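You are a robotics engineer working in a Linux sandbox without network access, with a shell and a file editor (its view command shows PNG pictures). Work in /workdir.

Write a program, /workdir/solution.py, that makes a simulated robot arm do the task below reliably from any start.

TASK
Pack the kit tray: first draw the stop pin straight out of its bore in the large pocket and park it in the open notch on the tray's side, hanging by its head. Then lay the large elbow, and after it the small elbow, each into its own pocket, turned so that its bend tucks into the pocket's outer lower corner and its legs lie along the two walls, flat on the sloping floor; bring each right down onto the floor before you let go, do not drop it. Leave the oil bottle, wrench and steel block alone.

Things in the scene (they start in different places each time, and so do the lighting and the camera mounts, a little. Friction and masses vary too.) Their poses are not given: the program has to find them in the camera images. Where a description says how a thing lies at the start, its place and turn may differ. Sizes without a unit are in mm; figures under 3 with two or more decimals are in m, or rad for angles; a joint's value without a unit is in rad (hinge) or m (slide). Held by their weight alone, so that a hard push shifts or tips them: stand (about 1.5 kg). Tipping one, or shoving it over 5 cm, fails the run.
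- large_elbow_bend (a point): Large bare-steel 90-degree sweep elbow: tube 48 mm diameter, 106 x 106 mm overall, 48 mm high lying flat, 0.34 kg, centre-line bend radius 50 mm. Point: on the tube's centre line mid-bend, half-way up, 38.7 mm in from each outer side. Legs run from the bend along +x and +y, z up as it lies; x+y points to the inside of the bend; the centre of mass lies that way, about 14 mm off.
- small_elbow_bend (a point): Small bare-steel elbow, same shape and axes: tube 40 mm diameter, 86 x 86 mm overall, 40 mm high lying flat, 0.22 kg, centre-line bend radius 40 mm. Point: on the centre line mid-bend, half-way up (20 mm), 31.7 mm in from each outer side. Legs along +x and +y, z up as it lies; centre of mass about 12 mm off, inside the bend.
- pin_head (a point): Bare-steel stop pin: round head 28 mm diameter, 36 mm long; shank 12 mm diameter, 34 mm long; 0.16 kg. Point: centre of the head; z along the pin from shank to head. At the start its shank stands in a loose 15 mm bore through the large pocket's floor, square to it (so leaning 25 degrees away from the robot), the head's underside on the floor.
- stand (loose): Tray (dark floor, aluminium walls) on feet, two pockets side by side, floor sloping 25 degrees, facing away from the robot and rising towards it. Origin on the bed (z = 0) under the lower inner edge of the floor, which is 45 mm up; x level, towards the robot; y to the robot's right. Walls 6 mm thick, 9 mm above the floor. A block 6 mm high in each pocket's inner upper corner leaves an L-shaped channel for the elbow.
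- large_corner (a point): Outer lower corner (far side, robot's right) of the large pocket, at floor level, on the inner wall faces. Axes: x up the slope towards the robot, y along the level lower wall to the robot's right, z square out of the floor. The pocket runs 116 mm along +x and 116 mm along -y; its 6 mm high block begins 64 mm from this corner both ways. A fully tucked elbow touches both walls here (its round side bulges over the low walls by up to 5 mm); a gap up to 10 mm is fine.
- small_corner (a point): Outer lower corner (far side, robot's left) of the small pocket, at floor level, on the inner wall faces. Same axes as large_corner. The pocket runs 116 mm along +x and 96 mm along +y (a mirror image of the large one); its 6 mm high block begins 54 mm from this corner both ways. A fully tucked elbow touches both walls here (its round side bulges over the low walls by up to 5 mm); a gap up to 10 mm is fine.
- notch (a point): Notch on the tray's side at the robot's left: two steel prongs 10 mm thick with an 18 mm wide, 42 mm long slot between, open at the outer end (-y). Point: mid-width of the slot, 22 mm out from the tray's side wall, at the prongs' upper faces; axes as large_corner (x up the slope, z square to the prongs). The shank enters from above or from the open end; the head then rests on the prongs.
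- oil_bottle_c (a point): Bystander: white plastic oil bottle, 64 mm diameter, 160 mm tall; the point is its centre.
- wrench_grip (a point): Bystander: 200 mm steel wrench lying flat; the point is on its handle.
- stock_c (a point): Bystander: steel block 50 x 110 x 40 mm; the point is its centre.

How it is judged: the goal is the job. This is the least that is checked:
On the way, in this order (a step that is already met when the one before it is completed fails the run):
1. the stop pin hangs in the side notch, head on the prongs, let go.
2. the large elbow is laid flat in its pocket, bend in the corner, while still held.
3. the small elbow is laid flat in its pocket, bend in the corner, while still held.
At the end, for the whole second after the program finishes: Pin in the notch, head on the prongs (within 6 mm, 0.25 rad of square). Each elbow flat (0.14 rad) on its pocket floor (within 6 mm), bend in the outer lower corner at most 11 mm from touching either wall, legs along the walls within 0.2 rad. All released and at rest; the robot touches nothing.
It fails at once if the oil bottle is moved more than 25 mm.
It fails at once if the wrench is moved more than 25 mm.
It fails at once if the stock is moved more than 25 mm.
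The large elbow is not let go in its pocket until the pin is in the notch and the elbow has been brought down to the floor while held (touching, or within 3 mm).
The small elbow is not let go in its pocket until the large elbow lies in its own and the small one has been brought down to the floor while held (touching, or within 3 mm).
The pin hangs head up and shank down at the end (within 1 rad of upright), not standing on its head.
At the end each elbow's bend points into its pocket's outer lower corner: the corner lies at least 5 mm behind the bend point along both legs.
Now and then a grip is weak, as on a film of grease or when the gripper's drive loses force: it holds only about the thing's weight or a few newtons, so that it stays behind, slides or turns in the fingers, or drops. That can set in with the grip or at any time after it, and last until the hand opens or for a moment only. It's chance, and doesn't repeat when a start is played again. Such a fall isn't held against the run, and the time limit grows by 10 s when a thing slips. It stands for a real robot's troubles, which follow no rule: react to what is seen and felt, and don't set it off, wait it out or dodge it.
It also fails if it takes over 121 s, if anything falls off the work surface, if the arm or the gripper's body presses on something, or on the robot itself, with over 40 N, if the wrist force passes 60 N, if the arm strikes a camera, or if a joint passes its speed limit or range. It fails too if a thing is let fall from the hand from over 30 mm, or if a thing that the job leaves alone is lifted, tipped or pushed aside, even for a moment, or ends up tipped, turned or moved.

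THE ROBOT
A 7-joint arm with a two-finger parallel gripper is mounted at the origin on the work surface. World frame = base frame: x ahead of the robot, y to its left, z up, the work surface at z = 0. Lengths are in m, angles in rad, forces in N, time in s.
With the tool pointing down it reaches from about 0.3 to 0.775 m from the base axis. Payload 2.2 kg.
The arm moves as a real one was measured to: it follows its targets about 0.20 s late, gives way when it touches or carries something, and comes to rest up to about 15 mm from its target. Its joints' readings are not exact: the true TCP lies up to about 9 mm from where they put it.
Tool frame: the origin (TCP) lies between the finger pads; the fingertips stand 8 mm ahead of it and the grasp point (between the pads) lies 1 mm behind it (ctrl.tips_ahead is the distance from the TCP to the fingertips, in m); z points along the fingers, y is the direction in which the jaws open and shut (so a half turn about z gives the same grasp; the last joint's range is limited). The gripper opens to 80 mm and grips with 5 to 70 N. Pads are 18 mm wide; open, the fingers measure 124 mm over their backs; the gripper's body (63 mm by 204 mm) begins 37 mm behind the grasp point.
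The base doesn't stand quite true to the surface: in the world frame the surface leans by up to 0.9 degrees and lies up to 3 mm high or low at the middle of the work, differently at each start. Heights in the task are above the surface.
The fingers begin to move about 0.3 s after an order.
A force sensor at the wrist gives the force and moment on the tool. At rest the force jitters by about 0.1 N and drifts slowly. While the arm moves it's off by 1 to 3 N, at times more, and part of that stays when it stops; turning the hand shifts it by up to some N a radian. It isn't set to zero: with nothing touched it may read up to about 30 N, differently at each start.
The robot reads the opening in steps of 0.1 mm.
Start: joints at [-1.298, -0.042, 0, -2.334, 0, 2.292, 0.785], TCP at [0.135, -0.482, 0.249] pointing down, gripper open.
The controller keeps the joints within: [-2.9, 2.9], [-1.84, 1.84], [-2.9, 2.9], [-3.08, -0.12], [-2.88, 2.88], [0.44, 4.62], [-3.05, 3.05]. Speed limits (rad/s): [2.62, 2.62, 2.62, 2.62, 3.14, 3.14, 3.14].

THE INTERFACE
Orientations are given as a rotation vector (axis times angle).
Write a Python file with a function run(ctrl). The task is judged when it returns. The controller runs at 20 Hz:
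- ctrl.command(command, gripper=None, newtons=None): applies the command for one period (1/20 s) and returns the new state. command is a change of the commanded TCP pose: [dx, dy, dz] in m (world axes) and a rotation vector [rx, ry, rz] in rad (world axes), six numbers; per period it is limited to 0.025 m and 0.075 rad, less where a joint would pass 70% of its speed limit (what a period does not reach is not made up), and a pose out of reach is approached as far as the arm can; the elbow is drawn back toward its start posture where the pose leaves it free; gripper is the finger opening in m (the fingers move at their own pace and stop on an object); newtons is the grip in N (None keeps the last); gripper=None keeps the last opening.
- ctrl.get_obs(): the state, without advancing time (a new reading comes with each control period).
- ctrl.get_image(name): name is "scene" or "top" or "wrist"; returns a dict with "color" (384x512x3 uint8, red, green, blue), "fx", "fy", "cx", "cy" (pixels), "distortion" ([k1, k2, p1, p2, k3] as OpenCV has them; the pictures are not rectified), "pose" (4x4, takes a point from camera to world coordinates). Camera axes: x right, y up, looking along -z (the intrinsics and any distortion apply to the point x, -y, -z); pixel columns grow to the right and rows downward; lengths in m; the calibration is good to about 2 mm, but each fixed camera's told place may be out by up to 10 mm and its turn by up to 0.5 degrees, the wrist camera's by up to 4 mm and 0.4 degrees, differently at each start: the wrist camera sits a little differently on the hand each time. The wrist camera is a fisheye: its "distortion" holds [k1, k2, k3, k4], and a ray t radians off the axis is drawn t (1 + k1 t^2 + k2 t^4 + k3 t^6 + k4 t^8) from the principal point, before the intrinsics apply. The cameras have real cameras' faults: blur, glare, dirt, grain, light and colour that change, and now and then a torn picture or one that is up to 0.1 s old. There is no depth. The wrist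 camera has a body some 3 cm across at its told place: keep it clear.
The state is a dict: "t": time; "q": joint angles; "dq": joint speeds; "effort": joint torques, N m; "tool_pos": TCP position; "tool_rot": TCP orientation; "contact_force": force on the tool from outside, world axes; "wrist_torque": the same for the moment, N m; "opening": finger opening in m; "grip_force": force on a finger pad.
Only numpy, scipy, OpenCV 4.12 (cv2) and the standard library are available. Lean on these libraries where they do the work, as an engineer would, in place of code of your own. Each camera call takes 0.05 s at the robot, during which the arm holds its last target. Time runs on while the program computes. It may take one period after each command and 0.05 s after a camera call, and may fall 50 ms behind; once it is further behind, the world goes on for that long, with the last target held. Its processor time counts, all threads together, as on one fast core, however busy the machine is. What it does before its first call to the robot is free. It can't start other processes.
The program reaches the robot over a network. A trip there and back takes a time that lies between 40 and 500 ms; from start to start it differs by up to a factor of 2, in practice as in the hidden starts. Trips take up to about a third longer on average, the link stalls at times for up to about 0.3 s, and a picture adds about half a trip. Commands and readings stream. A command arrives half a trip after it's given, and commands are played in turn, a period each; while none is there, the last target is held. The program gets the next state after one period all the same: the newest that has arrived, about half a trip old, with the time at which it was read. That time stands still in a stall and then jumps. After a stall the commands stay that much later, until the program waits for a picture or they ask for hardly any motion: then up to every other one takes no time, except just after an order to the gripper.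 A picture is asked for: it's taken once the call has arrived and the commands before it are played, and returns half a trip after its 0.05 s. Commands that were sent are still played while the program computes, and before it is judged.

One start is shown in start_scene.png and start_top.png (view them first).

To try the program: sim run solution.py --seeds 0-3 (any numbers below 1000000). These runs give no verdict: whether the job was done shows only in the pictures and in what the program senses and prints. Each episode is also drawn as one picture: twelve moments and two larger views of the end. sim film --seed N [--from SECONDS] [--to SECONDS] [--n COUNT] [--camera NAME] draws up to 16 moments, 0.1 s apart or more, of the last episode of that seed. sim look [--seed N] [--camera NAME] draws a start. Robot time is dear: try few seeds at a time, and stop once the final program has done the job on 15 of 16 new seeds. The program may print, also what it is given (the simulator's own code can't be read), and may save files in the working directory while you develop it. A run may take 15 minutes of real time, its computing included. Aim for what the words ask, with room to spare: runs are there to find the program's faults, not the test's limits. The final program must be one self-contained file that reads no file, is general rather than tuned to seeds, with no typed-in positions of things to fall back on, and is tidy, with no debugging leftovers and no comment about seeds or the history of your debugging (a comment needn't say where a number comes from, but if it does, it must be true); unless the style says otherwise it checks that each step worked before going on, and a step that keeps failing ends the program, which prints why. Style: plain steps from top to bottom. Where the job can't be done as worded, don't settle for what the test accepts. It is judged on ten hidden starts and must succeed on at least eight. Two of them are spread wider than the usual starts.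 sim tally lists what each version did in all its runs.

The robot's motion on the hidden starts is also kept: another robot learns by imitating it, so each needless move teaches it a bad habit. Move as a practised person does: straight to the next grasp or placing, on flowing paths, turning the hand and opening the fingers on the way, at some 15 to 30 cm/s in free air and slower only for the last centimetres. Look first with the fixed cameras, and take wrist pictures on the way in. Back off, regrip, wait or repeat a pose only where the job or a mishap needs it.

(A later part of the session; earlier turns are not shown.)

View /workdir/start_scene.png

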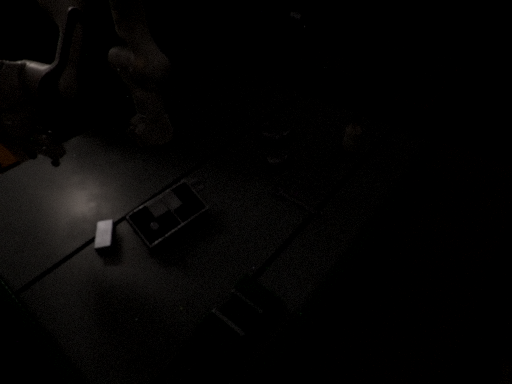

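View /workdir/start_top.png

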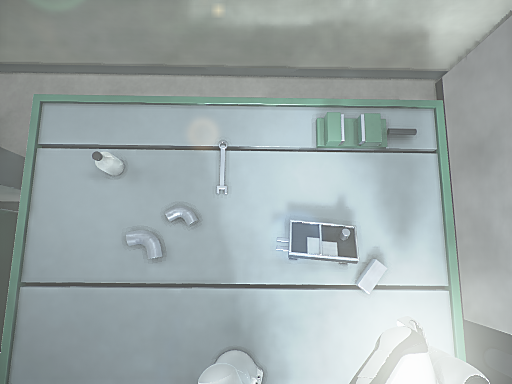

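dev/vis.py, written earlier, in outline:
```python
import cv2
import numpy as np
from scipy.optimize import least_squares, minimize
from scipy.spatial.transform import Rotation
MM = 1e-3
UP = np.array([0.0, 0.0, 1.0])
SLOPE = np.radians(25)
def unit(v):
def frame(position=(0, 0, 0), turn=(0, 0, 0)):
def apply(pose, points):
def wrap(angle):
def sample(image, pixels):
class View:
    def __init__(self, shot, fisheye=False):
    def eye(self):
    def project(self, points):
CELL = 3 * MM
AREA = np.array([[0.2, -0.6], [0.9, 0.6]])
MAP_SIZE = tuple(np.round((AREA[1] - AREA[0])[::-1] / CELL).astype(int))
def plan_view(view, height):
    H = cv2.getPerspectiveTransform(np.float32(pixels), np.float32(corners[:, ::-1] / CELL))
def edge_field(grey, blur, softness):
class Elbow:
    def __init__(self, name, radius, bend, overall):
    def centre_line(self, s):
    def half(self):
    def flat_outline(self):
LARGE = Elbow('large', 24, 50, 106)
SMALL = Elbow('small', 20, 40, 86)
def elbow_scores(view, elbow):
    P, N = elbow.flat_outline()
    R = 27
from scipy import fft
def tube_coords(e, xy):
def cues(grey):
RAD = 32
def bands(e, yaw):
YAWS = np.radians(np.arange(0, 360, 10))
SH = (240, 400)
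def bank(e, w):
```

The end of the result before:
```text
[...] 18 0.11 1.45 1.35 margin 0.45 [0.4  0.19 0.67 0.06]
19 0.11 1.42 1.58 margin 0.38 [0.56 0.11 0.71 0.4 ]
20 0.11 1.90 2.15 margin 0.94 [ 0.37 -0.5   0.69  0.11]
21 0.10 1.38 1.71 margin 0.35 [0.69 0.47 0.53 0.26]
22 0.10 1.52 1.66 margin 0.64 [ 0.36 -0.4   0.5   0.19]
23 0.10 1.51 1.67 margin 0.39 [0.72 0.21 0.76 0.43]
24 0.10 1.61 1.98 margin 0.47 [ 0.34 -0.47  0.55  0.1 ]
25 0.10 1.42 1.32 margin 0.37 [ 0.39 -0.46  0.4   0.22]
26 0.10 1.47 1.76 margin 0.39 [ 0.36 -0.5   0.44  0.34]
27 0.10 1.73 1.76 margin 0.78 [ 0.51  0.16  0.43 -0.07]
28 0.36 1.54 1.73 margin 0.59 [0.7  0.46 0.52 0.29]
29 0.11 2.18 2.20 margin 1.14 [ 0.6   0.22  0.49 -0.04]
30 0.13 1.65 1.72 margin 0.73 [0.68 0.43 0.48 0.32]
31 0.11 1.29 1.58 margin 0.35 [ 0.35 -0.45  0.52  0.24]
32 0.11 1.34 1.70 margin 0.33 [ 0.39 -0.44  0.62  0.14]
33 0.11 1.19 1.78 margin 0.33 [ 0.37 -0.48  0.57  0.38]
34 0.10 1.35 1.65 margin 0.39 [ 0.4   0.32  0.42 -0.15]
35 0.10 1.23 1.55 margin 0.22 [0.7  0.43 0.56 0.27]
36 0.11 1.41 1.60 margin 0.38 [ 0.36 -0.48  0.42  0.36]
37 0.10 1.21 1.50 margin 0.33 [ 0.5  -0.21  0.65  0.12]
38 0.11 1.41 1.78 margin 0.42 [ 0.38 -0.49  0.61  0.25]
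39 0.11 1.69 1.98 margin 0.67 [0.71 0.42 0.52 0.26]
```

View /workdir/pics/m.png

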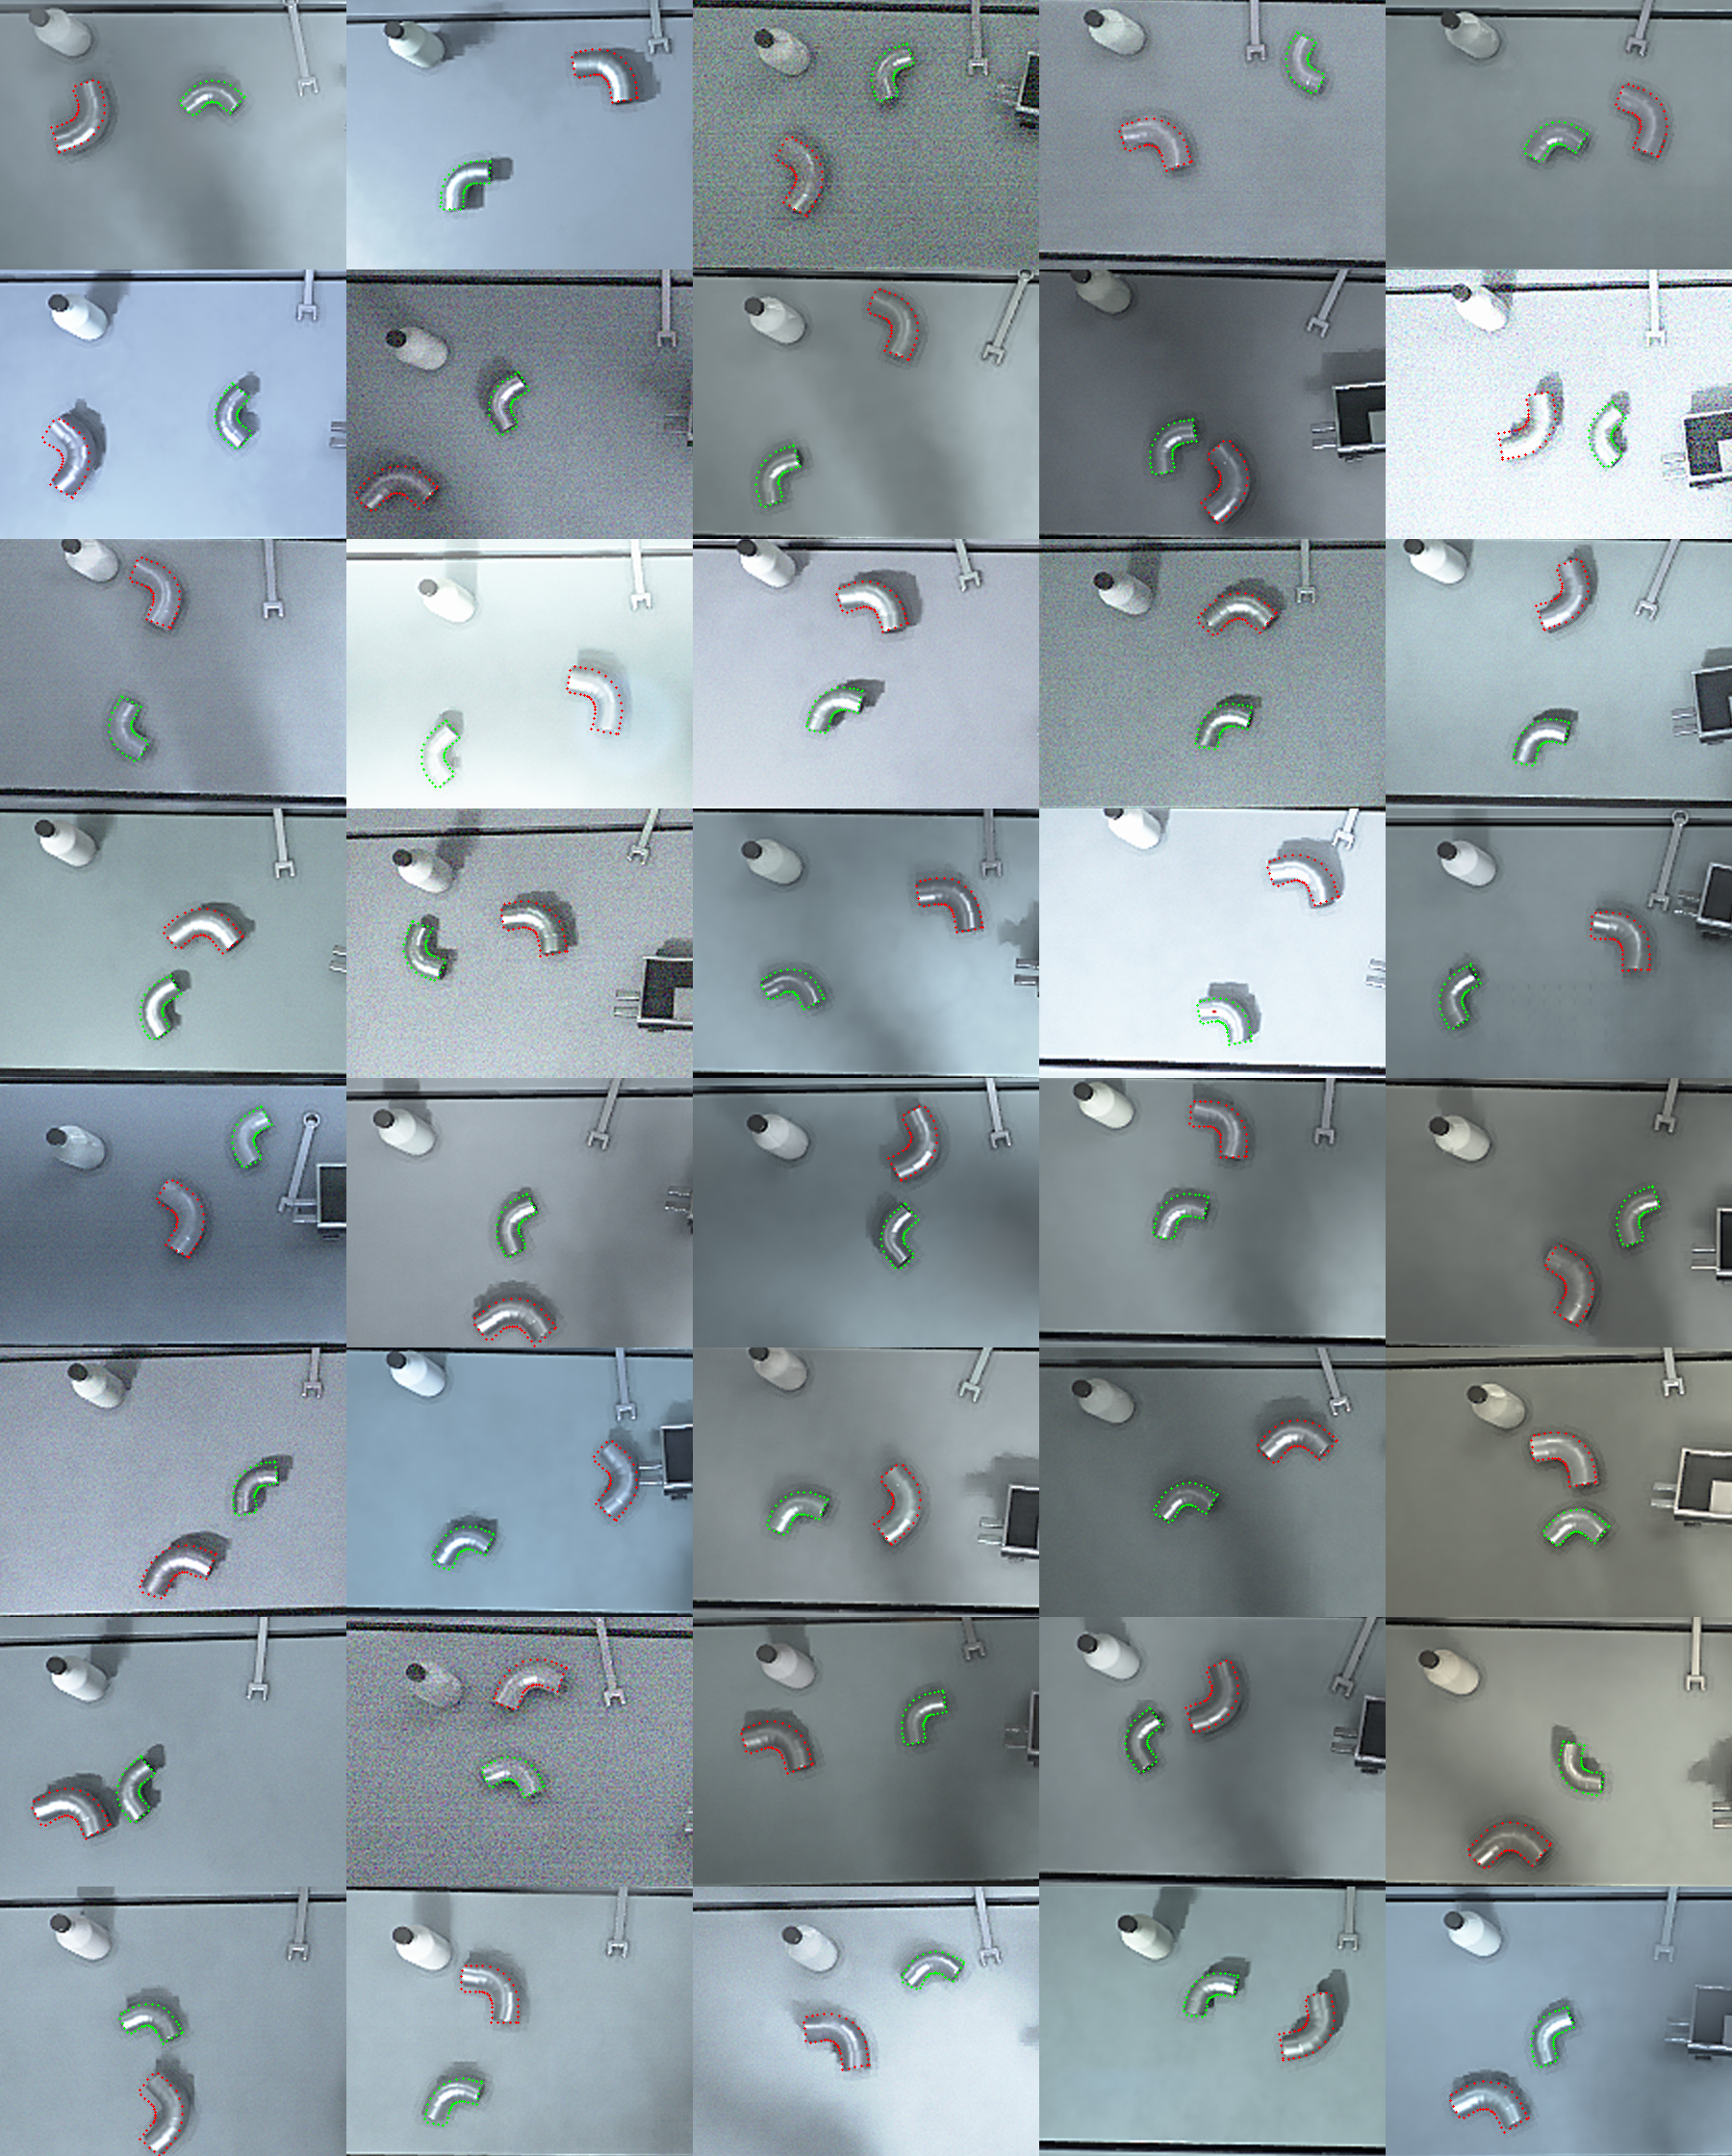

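```bash
cd /workdir; cat >> dev/vis.py <<'E'

from scipy.stats import qmc
from scipy.ndimage import gaussian_filter1d, maximum_filter1d

def polyline(corners, z, signed, step=5):
    """Edge points (mm in, m out), tangents; seen from above the bright side is on the left."""
    rows = []
    for a, b in zip(np.array(corners[:-1], float), np.array(corners[1:], float)):
        n = max(2, int(np.linalg.norm(b - a) / step))
        for k in (np.arange(n) + 0.5) / n:
            rows.append([*(a + k * (b - a)) * MM, z * MM, *unit(b - a), 0, signed])
    return np.array(rows)

TRAY_EDGES = np.vstack([
    polyline([(64, -116), (0, -116), (0, 0), (116, 0), (116, -64)], 9, 1),
    polyline([(116, -164), (116, -218), (0, -218), (0, -122), (54, -122)], 9, 1),
    polyline([(116, -64), (64, -64), (64, -116)], 6, 1, 3),
    polyline([(54, -122), (54, -164), (116, -164)], 6, 1, 3),
    polyline([(-6, -224), (122, -224), (122, 6), (-6, 6), (-6, -224)], 9, 0, 9)])
TRAY_MID = np.array([58, -109, 5]) * MM

def tray_pose(x, y, yaw):
    pose = frame(turn=UP * (np.pi + yaw)) @ frame(turn=(0, -SLOPE, 0))
    pose[:3, 3] = np.array([x, y, 0]) - pose[:3, :3] @ TRAY_MID
    pose[2, 3] = 45 * MM
    return pose

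def tray_bank(eye=np.array([-0.1, 0.1, 1.15])):
    out = []
    for yaw in np.radians(np.arange(-48, 49, 4)):
        pose = tray_pose(0, 0, yaw); T = np.zeros((101, 101), np.float32); h = apply(pose, TRAY_MID)[2]
        def box(x0, x1, y0, y1, z, value):
            p = apply(pose, np.array([[x0, y0, z], [x1, y0, z], [x1, y1, z], [x0, y1, z]]) * MM) - UP * h
            p = eye + (p - eye) * (eye[2] / (eye[2] - p[:, 2:]))
            cv2.fillConvexPoly(T, np.int32((p[:, 1::-1] / CELL + 50) * 16), value, shift=4)
        box(-6, 122, -224, 6, 9, 1); box(2, 114, -114, -2, 9, -1); box(2, 114, -216, -124, 9, -1)
        box(64, 116, -116, -64, 6, 1); box(54, 116, -164, -122, 6, 1)
        T[T > 0] /= (T > 0).sum(); T[T < 0] /= (T < 0).sum()
        out.append((yaw, T))
    return out
TB = tray_bank()
def find_tray(view):
    g = plan_view(view, 0.074)
    band = g - cv2.GaussianBlur(g, (0, 0), 8)
    band /= np.sqrt(cv2.GaussianBlur(band * band, (0, 0), 8) + 100)
    sc = np.array([cv2.filter2D(band, -1, T) for y, T in TB])
    k, i, j = np.unravel_index(sc.argmax(), sc.shape)
    b = sc.max(0); cv2.circle(b, (int(j), int(i)), 8, 0, -1)
    return tray_pose(*(AREA[0] + np.array([i, j]) * CELL), TB[k][0]), sc.max(), b.max()

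SOBOL = qmc.Sobol(6, seed=0).random(4096) * 2 - 1
SOBOL[0] = 0
def align(view, outline, pose, moves, rounds=5, mask=None, soft=1.0, blur=1.0):
    """moves: function of a vector in [-1,1]^n giving a pose."""
    smooth = cv2.GaussianBlur(view.grey, (0, 0), blur)
    n = len(moves); moves = np.array(moves, float)
    def posed(x):
        m = x @ moves
        return pose @ frame(m[:3], m[3:])
    x = np.zeros(n); spread = 1.0
    for r in range(rounds):
        now = posed(x)
        E = outline(apply(np.linalg.inv(now), view.eye))
        px = view.project(np.array([apply(now, E[:, :3]), apply(now, E[:, :3] + E[:, 3:6] * MM)] + [apply(posed(x + 0.05 * d), E[:, :3]) for d in np.eye(n)]))
        t = unit(px[1] - px[0]); nrm = np.c_[t[:, 1], -t[:, 0]]
        J = np.einsum('kij,ij->ki', px[2:] - px[0], nrm) / 0.05
        ok = (px[0] > 4).all(1) & (px[0] < (508, 380)).all(1)
        if mask is not None: ok &= sample(mask, px[:1])[0] == 0
        trial = SOBOL[:4096 if r < 2 else 1024, :n] * spread
        shift = trial @ J[:, ok]
        reach = int(np.abs(shift).max()) + 8
        k = np.arange(-4 * reach, 4 * reach + 1) / 4
        at = px[0][ok, None] + k[:, None] * nrm[ok, None]
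        prof = sum(sample(smooth, at + d * t[ok, None]) for d in (-2, 0, 2)) / 3
        g = gaussian_filter1d(prof, 2.5, order=1) * 4
        g = np.where(E[ok, 6:] != 0, g * E[ok, 6:], abs(g)) / np.sqrt(gaussian_filter1d(g * g, 16) + soft ** 2)
        g = gaussian_filter1d(g, max(0.5, 0.25 * shift.std() * 2))
        score = g[np.arange(len(g)), np.int32(4 * (shift + reach) + 0.5)].mean(1)
        x = x + trial[score.argmax()]; spread *= 0.45
    return posed(x), score.max()

def moves6(t, r, about=np.zeros(3)):
    return [np.r_[t * e, 0, 0, 0] for e in np.eye(3)] + [np.r_[np.cross(about, r * e), r * e] for e in np.eye(3)]
def draw(big, view, pose, P, c, k=2):
    for u in view.project(apply(pose, P[:, :3])): cv2.circle(big, tuple(np.int32(((u + .5) * k - .5) * 4)), 3, c, -1, shift=2)
E
cat > dev/t2.py <<'E'
import sys,pickle,time;sys.path.insert(0,'dev')
from vis import *
cv2.setNumThreads(1); np.set_printoptions(precision=3,suppress=True)
base=pickle.load(open('data/c0_0.pkl','rb'))['top'][0]
tiles=[]
for s in range(40):
    im=cv2.imread(f'data/look/top_{s}.png'); v=View(dict(base,color=im[:,:,::-1]))
    big=cv2.resize(im,None,fx=3,fy=3,interpolation=cv2.INTER_CUBIC); t=time.time()
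    T,a,b=find_tray(v); t1=time.time()
    R=T[:3,:3].T
    mv=[np.r_[R[:,0]*.008,0,0,0],np.r_[R[:,1]*.008,0,0,0],np.r_[np.cross(TRAY_MID,R[:,2]*.06),R[:,2]*.06]]
    T2,sc=align(v,lambda e:TRAY_EDGES,T,mv,4,blur=.6,soft=4)
    draw(big,v,T2,TRAY_EDGES[::2],(0,0,255),3); u=np.int32(v.project(apply(T,TRAY_MID)[None])[0]*3)
    tiles.append(big[u[1]-120:u[1]+120,u[0]-180:u[0]+180]); p=apply(T2,[.035,-.035,.02])
    print(s,'%.2f %.2f  %.2f %.2f %.2f'%(t1-t,time.time()-t1,a,b,sc),p,'r %.3f yaw %.1f'%(np.hypot(*p[:2]),np.degrees(np.arctan2(-T2[1,0],-T2[0,0]))))
cv2.imwrite('pics/m.png',np.vstack([np.hstack(tiles[i*5:i*5+5]) for i in range(8)]))
E
python3 dev/t2.py
```

View /workdir/pics/m.png

```text
0 0.54 0.28  1.61 0.89 1.82 [ 0.567 -0.319  0.078] r 0.651 yaw -12.9
1 0.45 0.11  1.29 0.62 1.56 [ 0.61  -0.296  0.078] r 0.678 yaw 12.6
2 0.44 0.06  1.37 0.67 1.58 [ 0.621 -0.24   0.078] r 0.666 yaw -11.7
3 0.45 0.06  1.56 0.79 1.71 [ 0.588 -0.359  0.078] r 0.689 yaw 0.5
4 0.44 0.06  1.40 0.74 1.62 [ 0.562 -0.342  0.078] r 0.658 yaw -12.4
5 0.45 0.06  1.52 0.79 1.67 [ 0.518 -0.285  0.078] r 0.591 yaw -5.2
6 0.45 0.07  1.64 0.86 1.82 [ 0.546 -0.264  0.078] r 0.606 yaw -4.4
7 0.45 0.06  1.42 0.74 1.77 [ 0.605 -0.332  0.078] r 0.690 yaw -9.0
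8 0.45 0.06  1.42 0.74 1.78 [ 0.558 -0.176  0.078] r 0.585 yaw 5.7
9 0.45 0.06  1.54 0.74 1.61 [ 0.514 -0.178  0.078] r 0.544 yaw 8.1
10 0.45 0.06  1.43 0.79 1.51 [ 0.537 -0.356  0.078] r 0.644 yaw -11.4
11 0.45 0.06  1.51 0.81 1.65 [ 0.513 -0.36   0.078] r 0.627 yaw -12.2
12 0.45 0.06  1.51 0.76 1.68 [ 0.47  -0.314  0.078] r 0.565 yaw -9.2
13 0.45 0.06  1.33 0.67 1.70 [ 0.547 -0.347  0.078] r 0.648 yaw -6.4
14 0.45 0.06  1.57 0.78 1.82 [ 0.537 -0.198  0.078] r 0.573 yaw 7.8
15 0.45 0.06  1.41 0.73 1.64 [ 0.513 -0.289  0.078] r 0.588 yaw -13.0
16 0.44 0.06  1.50 0.78 1.65 [ 0.476 -0.176  0.078] r 0.507 yaw -3.3
17 0.44 0.06  1.70 0.84 1.87 [ 0.523 -0.272  0.078] r 0.590 yaw -4.8
18 0.45 0.06  1.65 0.83 1.74 [ 0.491 -0.284  0.078] r 0.567 yaw -12.8
19 0.45 0.07  1.50 0.73 1.75 [ 0.617 -0.219  0.078] r 0.655 yaw -11.8
20 0.47 0.06  1.59 0.81 1.68 [ 0.596 -0.216  0.078] r 0.634 yaw 0.1
21 0.45 0.07  1.32 0.73 1.75 [ 0.576 -0.271  0.078] r 0.637 yaw -10.1
22 0.46 0.06  1.28 0.70 1.81 [ 0.469 -0.387  0.078] r 0.608 yaw 3.8
23 0.45 0.06  1.46 0.82 1.46 [ 0.513 -0.335  0.078] r 0.613 yaw -11.9
24 0.44 0.06  1.51 0.76 1.81 [ 0.509 -0.241  0.078] r 0.563 yaw -1.6
25 0.44 0.06  1.19 0.58 1.57 [ 0.589 -0.328  0.078] r 0.674 yaw -2.3
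26 0.44 0.06  1.37 0.76 1.56 [ 0.621 -0.211  0.078] r 0.656 yaw 3.9
27 0.44 0.06  1.41 0.72 1.72 [ 0.483 -0.209  0.078] r 0.526 yaw -6.4
28 0.45 0.06  1.50 0.82 1.65 [ 0.518 -0.334  0.078] r 0.616 yaw -13.0
29 0.45 0.08  1.66 0.85 1.93 [ 0.55  -0.176  0.078] r 0.578 yaw -5.2
30 0.46 0.06  1.56 0.78 1.87 [ 0.512 -0.335  0.078] r 0.611 yaw 3.7
31 0.45 0.06  1.36 0.73 1.51 [ 0.468 -0.296  0.078] r 0.554 yaw -2.3
32 0.44 0.06  1.53 0.91 1.80 [ 0.605 -0.254  0.078] r 0.656 yaw -3.7
33 0.44 0.06  1.60 0.85 1.86 [ 0.583 -0.227  0.078] r 0.626 yaw -8.1
34 0.44 0.06  1.45 0.74 1.50 [ 0.491 -0.272  0.078] r 0.561 yaw 2.1
35 0.44 0.06  1.66 0.87 1.86 [ 0.567 -0.38   0.078] r 0.682 yaw 12.0
36 0.44 0.06  1.59 0.79 1.70 [ 0.474 -0.339  0.078] r 0.583 yaw -3.7
37 0.44 0.06  1.59 0.76 1.91 [ 0.528 -0.324  0.078] r 0.619 yaw 6.0
38 0.44 0.05  1.34 0.63 1.65 [ 0.595 -0.341  0.078] r 0.686 yaw 1.8
39 0.44 0.06  1.01 0.64 1.42 [ 0.559 -0.197  0.078] r 0.593 yaw -4.9
```

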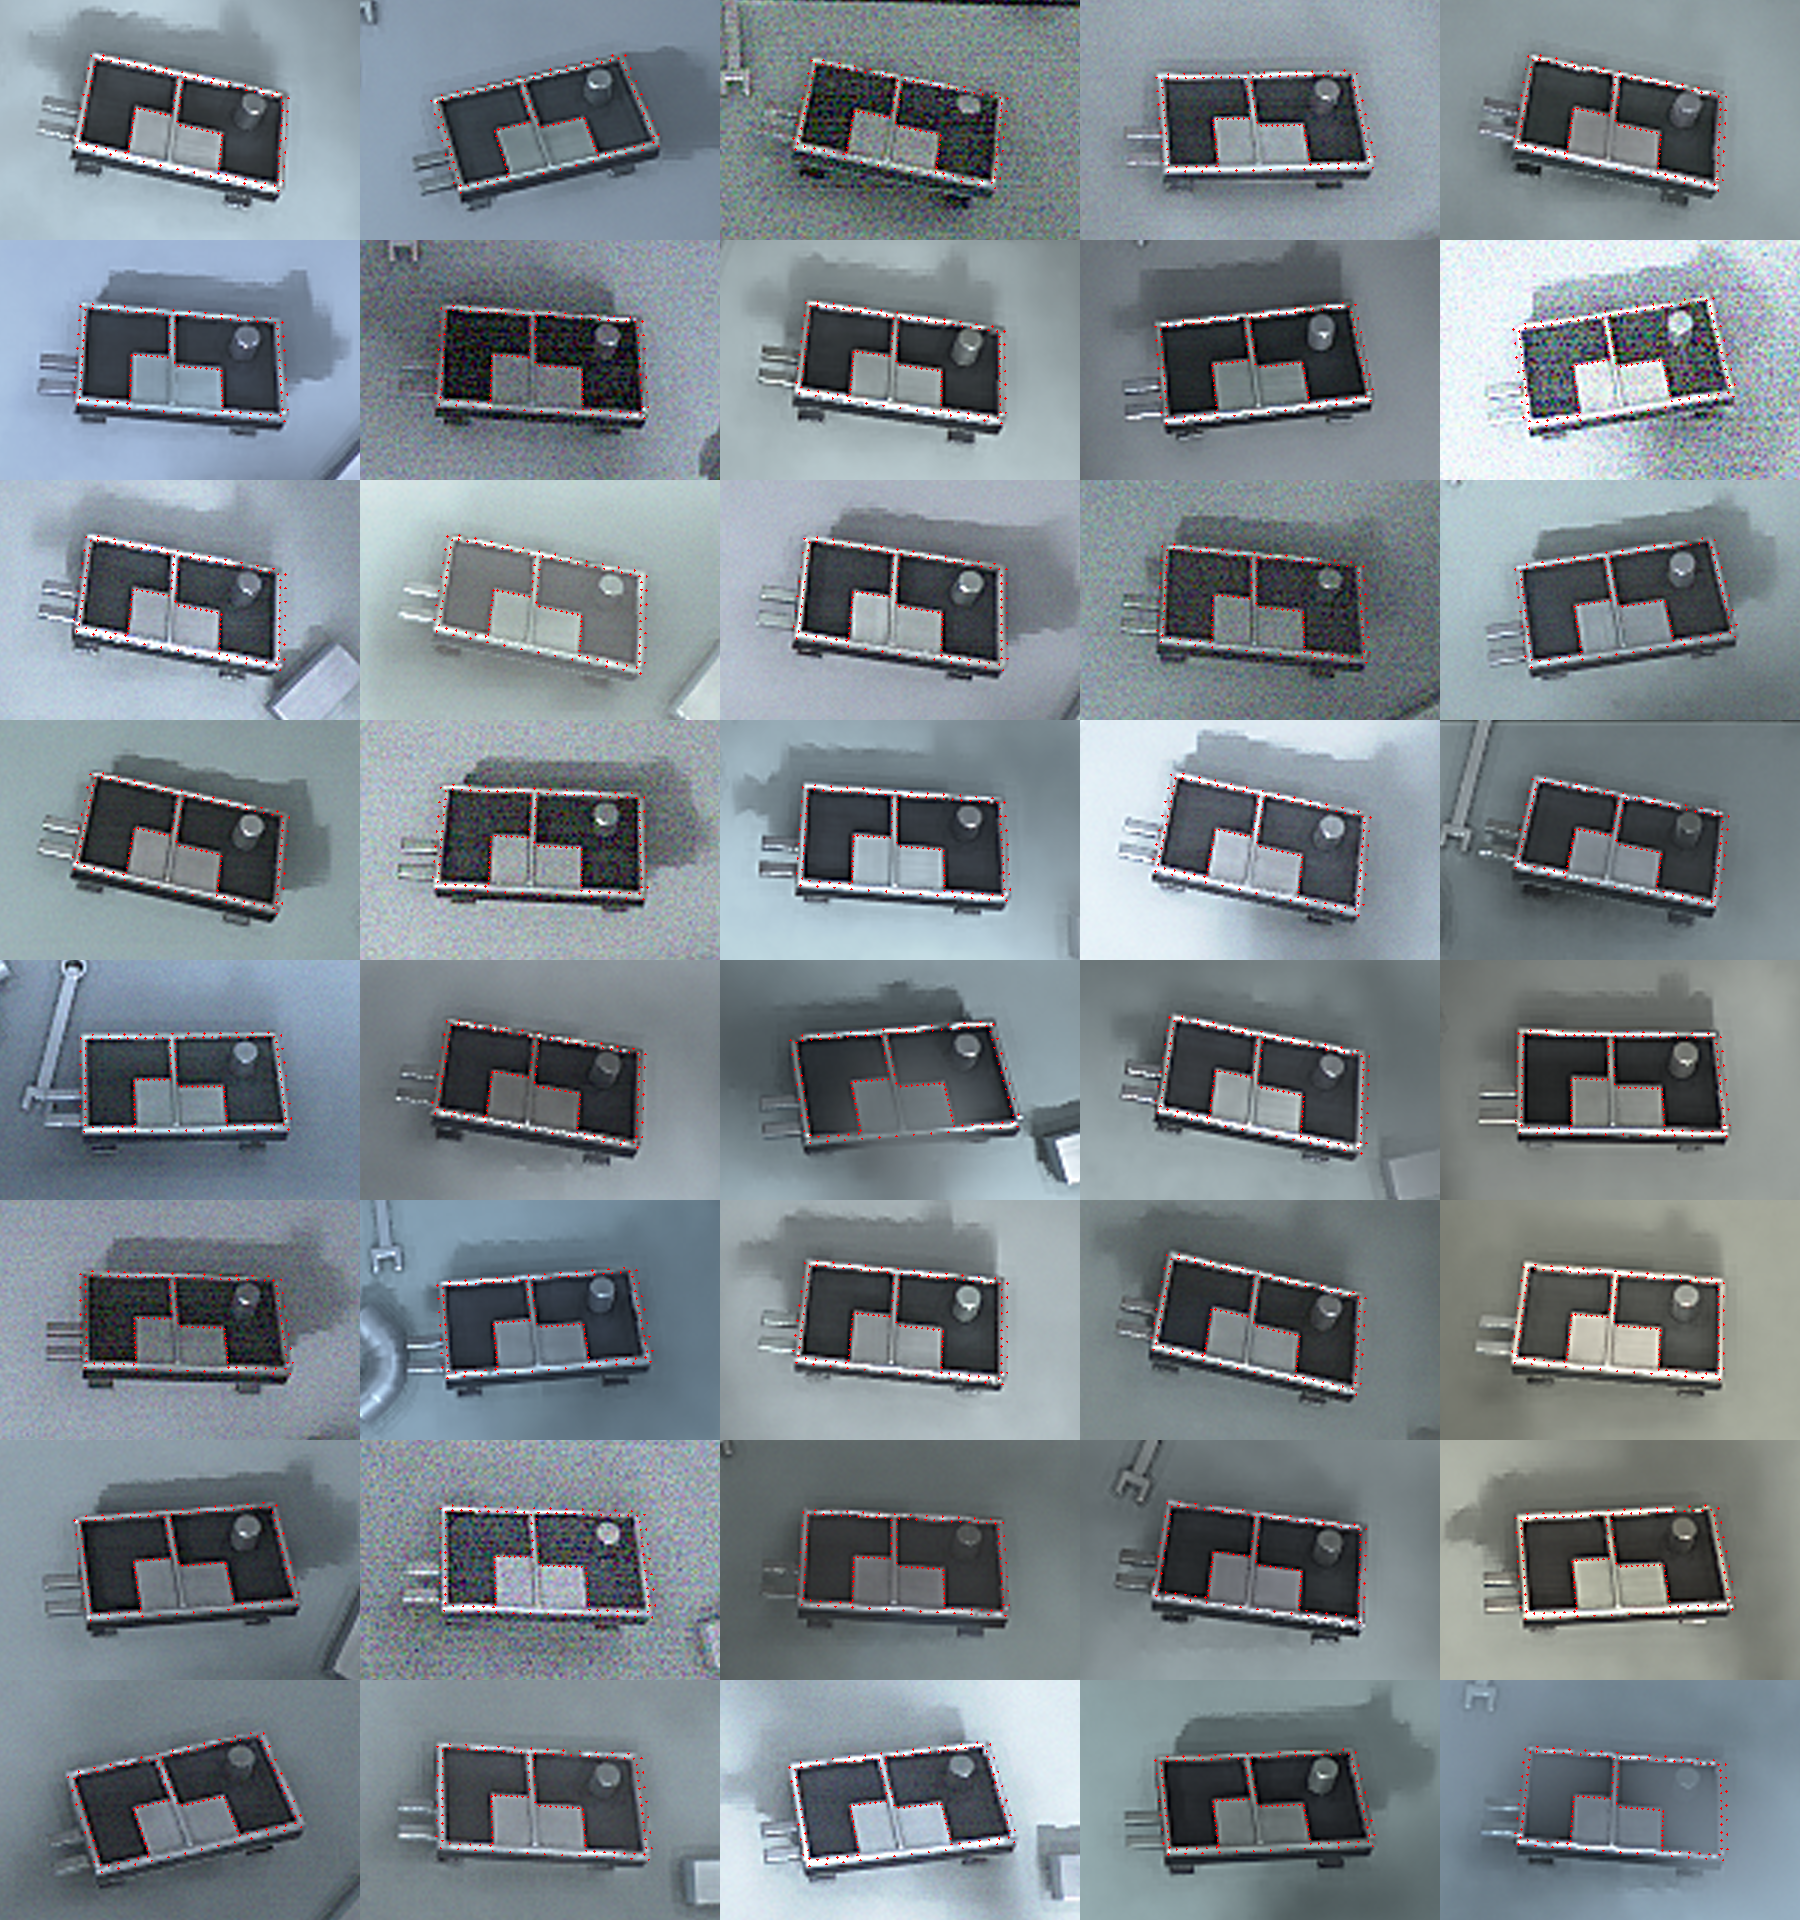

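```bash
cd /workdir; cat >> dev/vis.py <<'E'
def hand_mask(view, tool, opening):
    m = np.zeros((384, 512), np.uint8)
    m[300:] = 1
    for side in (-1, 1):
        pts = np.array([[x, side * (opening / 2 / MM + y), z] for x in (-13, 13) for y, z in ((-3, 11), (12, 11), (27, -30), (-3, -30))]) * MM
        cv2.fillConvexPoly(m, cv2.convexHull(np.int32(view.project(apply(tool, pts)))), 1)
    return m
def circle(r, z, n=40, signed=1):
    a = np.arange(n) * 2 * np.pi / n
    return np.c_[r * np.cos(a), r * np.sin(a), z + 0 * a, -np.sin(a), np.cos(a), 0 * a, signed + 0 * a]
E
cat > dev/t3.py <<'E'
import sys,pickle,time;sys.path.insert(0,'dev')
from vis import *
cv2.setNumThreads(1); np.set_printoptions(precision=1,suppress=True)
log,pics=pickle.load(open('data/ex1.pkl','rb'))
T0=find_tray(View(pics[0][1]))[0]; tiles=[];rect=[]
for n,im,o in pics[1:6]:
    v=View(im,True); m=hand_mask(v,frame(o['tool_pos'],o['tool_rot']),o['opening']); t=time.time()
    T,sc=align(v,lambda e:TRAY_EDGES,T0,moves6(.015,.03,TRAY_MID),3,m)
    T,sc=align(v,lambda e:TRAY_EDGES,T,moves6(.003,.03,TRAY_MID),5,m)
    D=np.linalg.inv(T0)@T
    P,s2=align(v,lambda e:circle(.014,0),T@frame((.035,-.035,.036)),moves6(.01,0)[:2],5,m)
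    print(n,'%.2f %.2f'%(time.time()-t,sc),(apply(D,TRAY_MID)-TRAY_MID)*1e3,Rotation.from_matrix(D[:3,:3]).as_rotvec()*57.3,'pin',(np.linalg.inv(T)@P)[:3,3]*1e3,s2,'eye',apply(np.linalg.inv(T),v.eye)*1e3)
    big=cv2.resize(im['color'][:,:,::-1],None,fx=2,fy=2,interpolation=cv2.INTER_CUBIC); draw(big,v,T,TRAY_EDGES,(0,0,255)); draw(big,v,P,circle(.014,0),(0,255,0)); tiles.append(big[130:680,100:1000])
    row=[]
    for z in(0,9):
        g=np.mgrid[40:130:.25,-200:-280:-.25].transpose(1,2,0); r=cv2.cvtColor(np.uint8(sample(v.grey,v.project(apply(T,np.dstack([g,g[...,0]*0+z])*MM)))),8)
        for k in range(0,360,40): r[k,::4]=(0,0,255); r[::4,min(k,319)]=(0,0,255)
        row.append(r)
    rect.append(np.vstack(row))
cv2.imwrite('pics/m.png',np.vstack([np.hstack(tiles[:2]),np.hstack(tiles[2:4])]));cv2.imwrite('pics/m2.png',np.hstack(rect))
E
python3 dev/t3.py
```

View /workdir/pics/m.png

View /workdir/pics/m2.png

```text
a 0.32 1.36 [-0.3 12.   2.8] [-0.3  2.3 -2. ] pin [ 36.9 -39.   36. ] 1.620989136294393 eye [-49.6 -52.5 223.1]
b 0.21 1.34 [ 1.1 11.6  3.1] [-0.4  2.2 -2. ] pin [ 36.7 -39.6  36. ] 1.5514086877888782 eye [-54.5 -52.2 161.9]
c 0.16 1.23 [ 1.2 11.4  5.4] [ 0.   1.8 -1.2] pin [ 37.1 -39.4  36. ] 1.4941853157896081 eye [ -21.3 -129.5  160.2]
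d 0.15 1.36 [ 3.  11.7  5. ] [ 0.4  2.  -0.6] pin [ 36.5 -41.3  36. ] 0.5956844279154501 eye [ -21.3 -259.9  151.1]
e 0.15 1.27 [3.  8.6 7. ] [ 0.8  2.7 -0.5] pin [ 36.7 -40.7  36. ] 1.236701060816122 eye [  -3.7 -197.7  150.4]
```

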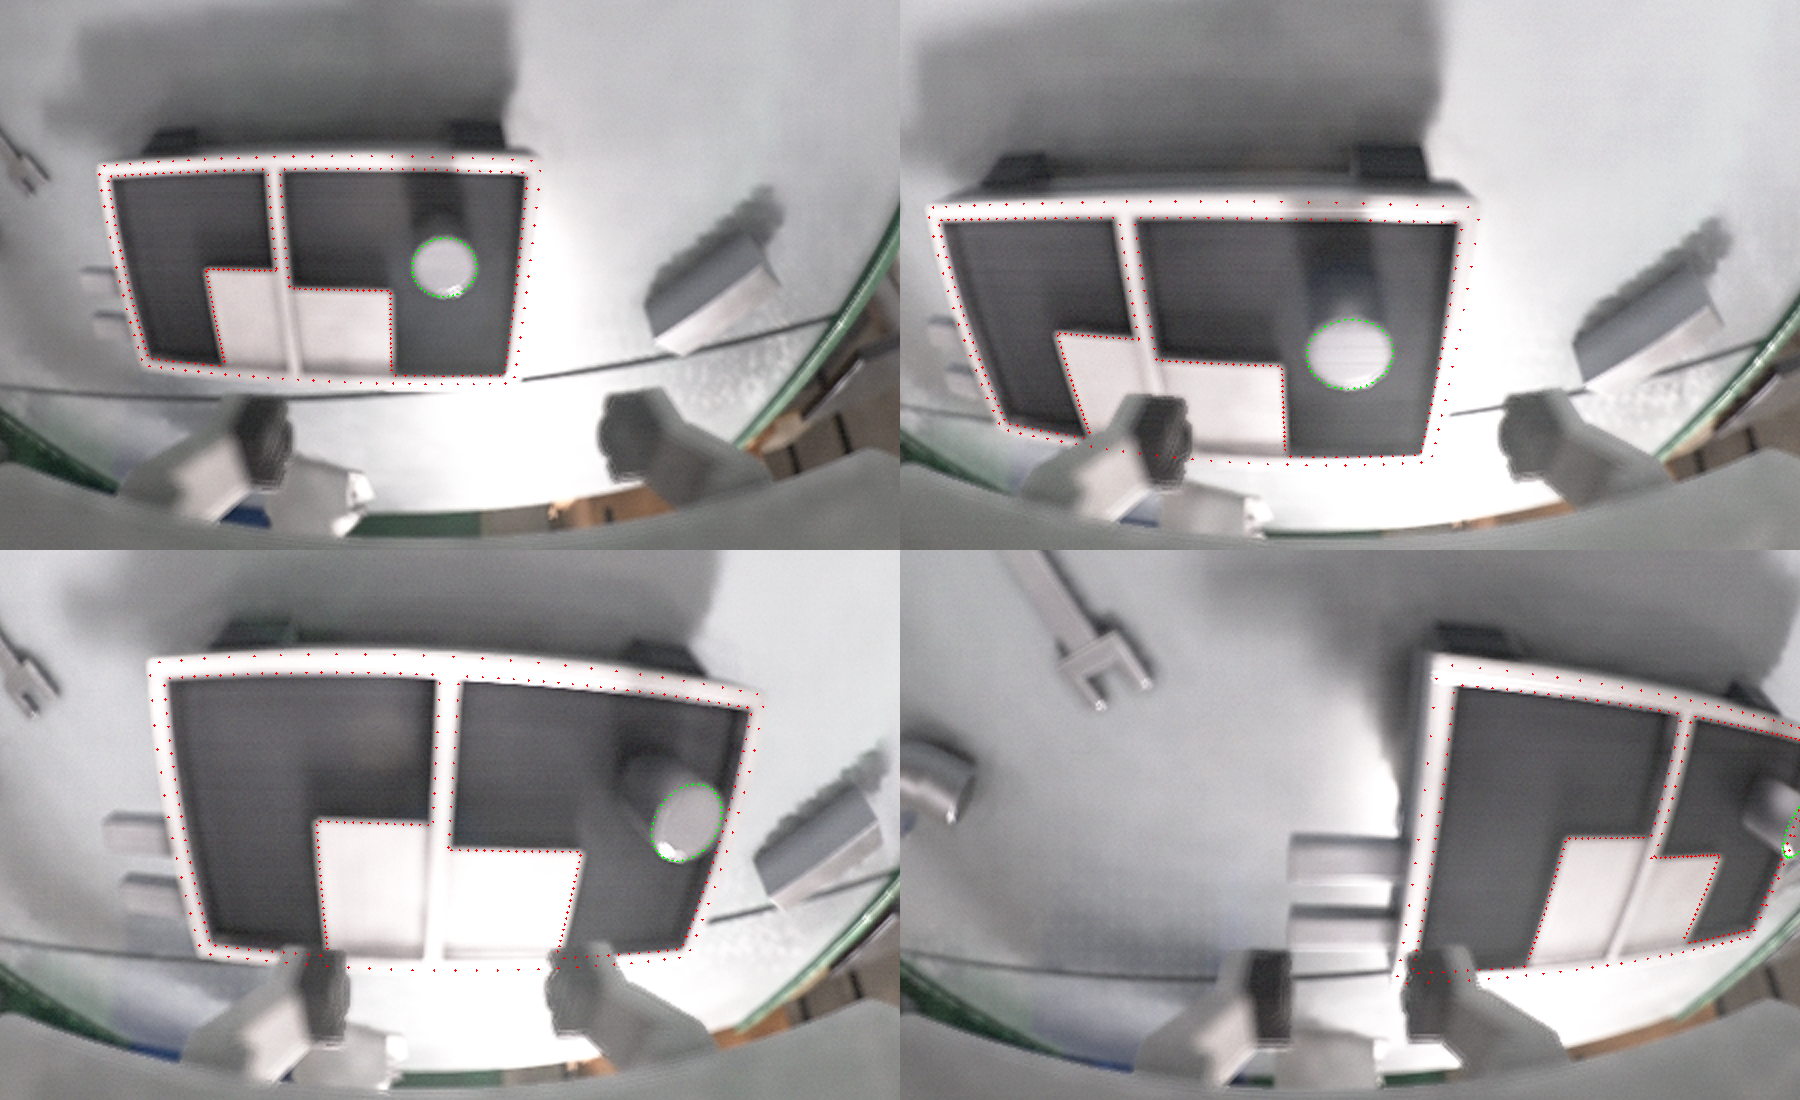

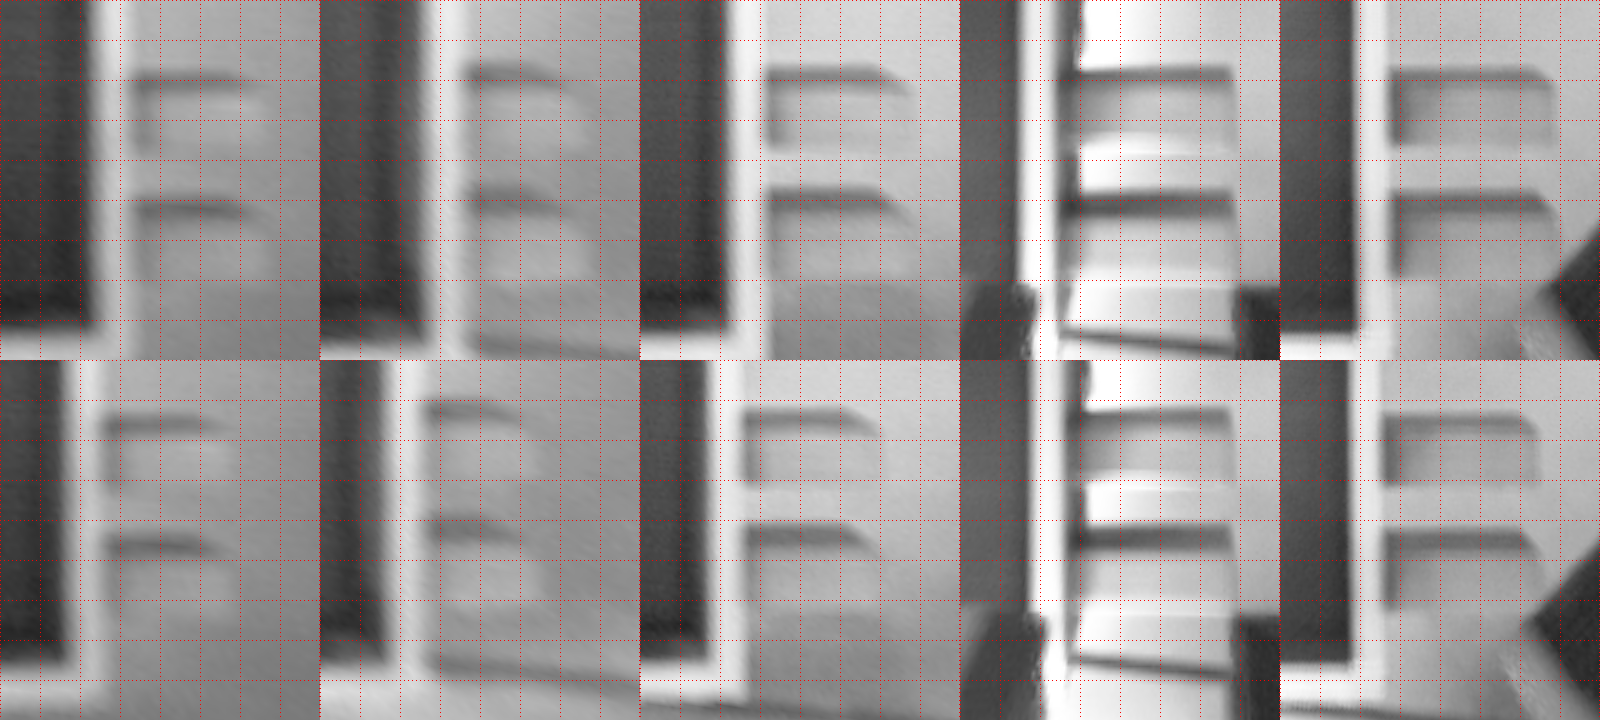

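```bash
cd /workdir; cat > dev/t4.py <<'E'
import sys,pickle,time;sys.path.insert(0,'dev')
from vis import *
np.set_printoptions(precision=2,suppress=True)
d=pickle.load(open('data/c0_0.pkl','rb')); base=d['wrist'][0]; o=d['obs']; tool=frame(o['tool_pos'],o['tool_rot'])
G=[cv2.imread(f'data/look/wrist_{s}.png').astype(np.float32).mean(2) for s in range(40)]
def nz(g):
    b=g-cv2.GaussianBlur(g,(0,0),6); return b/np.sqrt(cv2.GaussianBlur(b*b,(0,0),10)+1)
N=[cv2.resize(nz(g),None,fx=4,fy=4,interpolation=cv2.INTER_CUBIC) for g in G]
v=View(base,True); out=[]
for u0 in (155,335):
    box=(u0*4,252*4,50*4,66*4); cut=lambda im,dx,dy,m=0: im[box[1]+dy-m:box[1]+box[3]+dy+m,box[0]+dx-m:box[0]+box[2]+dx+m]
    T=cut(N[0],0,0)
    for it in range(3):
        D=np.array([np.array(cv2.minMaxLoc(cv2.matchTemplate(cut(n,0,0,60),T,cv2.TM_CCOEFF_NORMED))[3])-60 for n in N]); D-=np.int32(np.round(D.mean(0)))
        T=np.mean([cut(n,*x) for n,x in zip(N,D)],0)
    print(D.std(0)/4,abs(D).max(0)/4)
    T=np.mean([cut(cv2.resize(g/g[260:300,230:300].mean(),None,fx=4,fy=4,interpolation=cv2.INTER_CUBIC),*x) for g,x in zip(G,D)],0)
    big=cv2.cvtColor(cv2.resize(np.uint8(np.clip(T*190,0,255)),None,fx=4,fy=4),8); s=-1 if u0<200 else 1
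    for sg in(1,-1):
        P=np.array([(9,8,8),(9,0,8),(-9,0,8),(-9,0,-9),(9,0,-9),(9,0,8)],float);P[:,1]=sg*(P[:,1]+40.2)
        u=(v.project(apply(tool,P*MM))+.5-(u0,252))*16; cv2.polylines(big,[np.int32(u)],False,(0,0,255))
    out.append(big)
cv2.imwrite('pics/m.png',np.hstack(out))
E
python3 dev/t4.py
```

View /workdir/pics/m.png

```text
[2.88 3.47] [7.75 7.75]
[2.96 3.49] [6.25 7.75]
```

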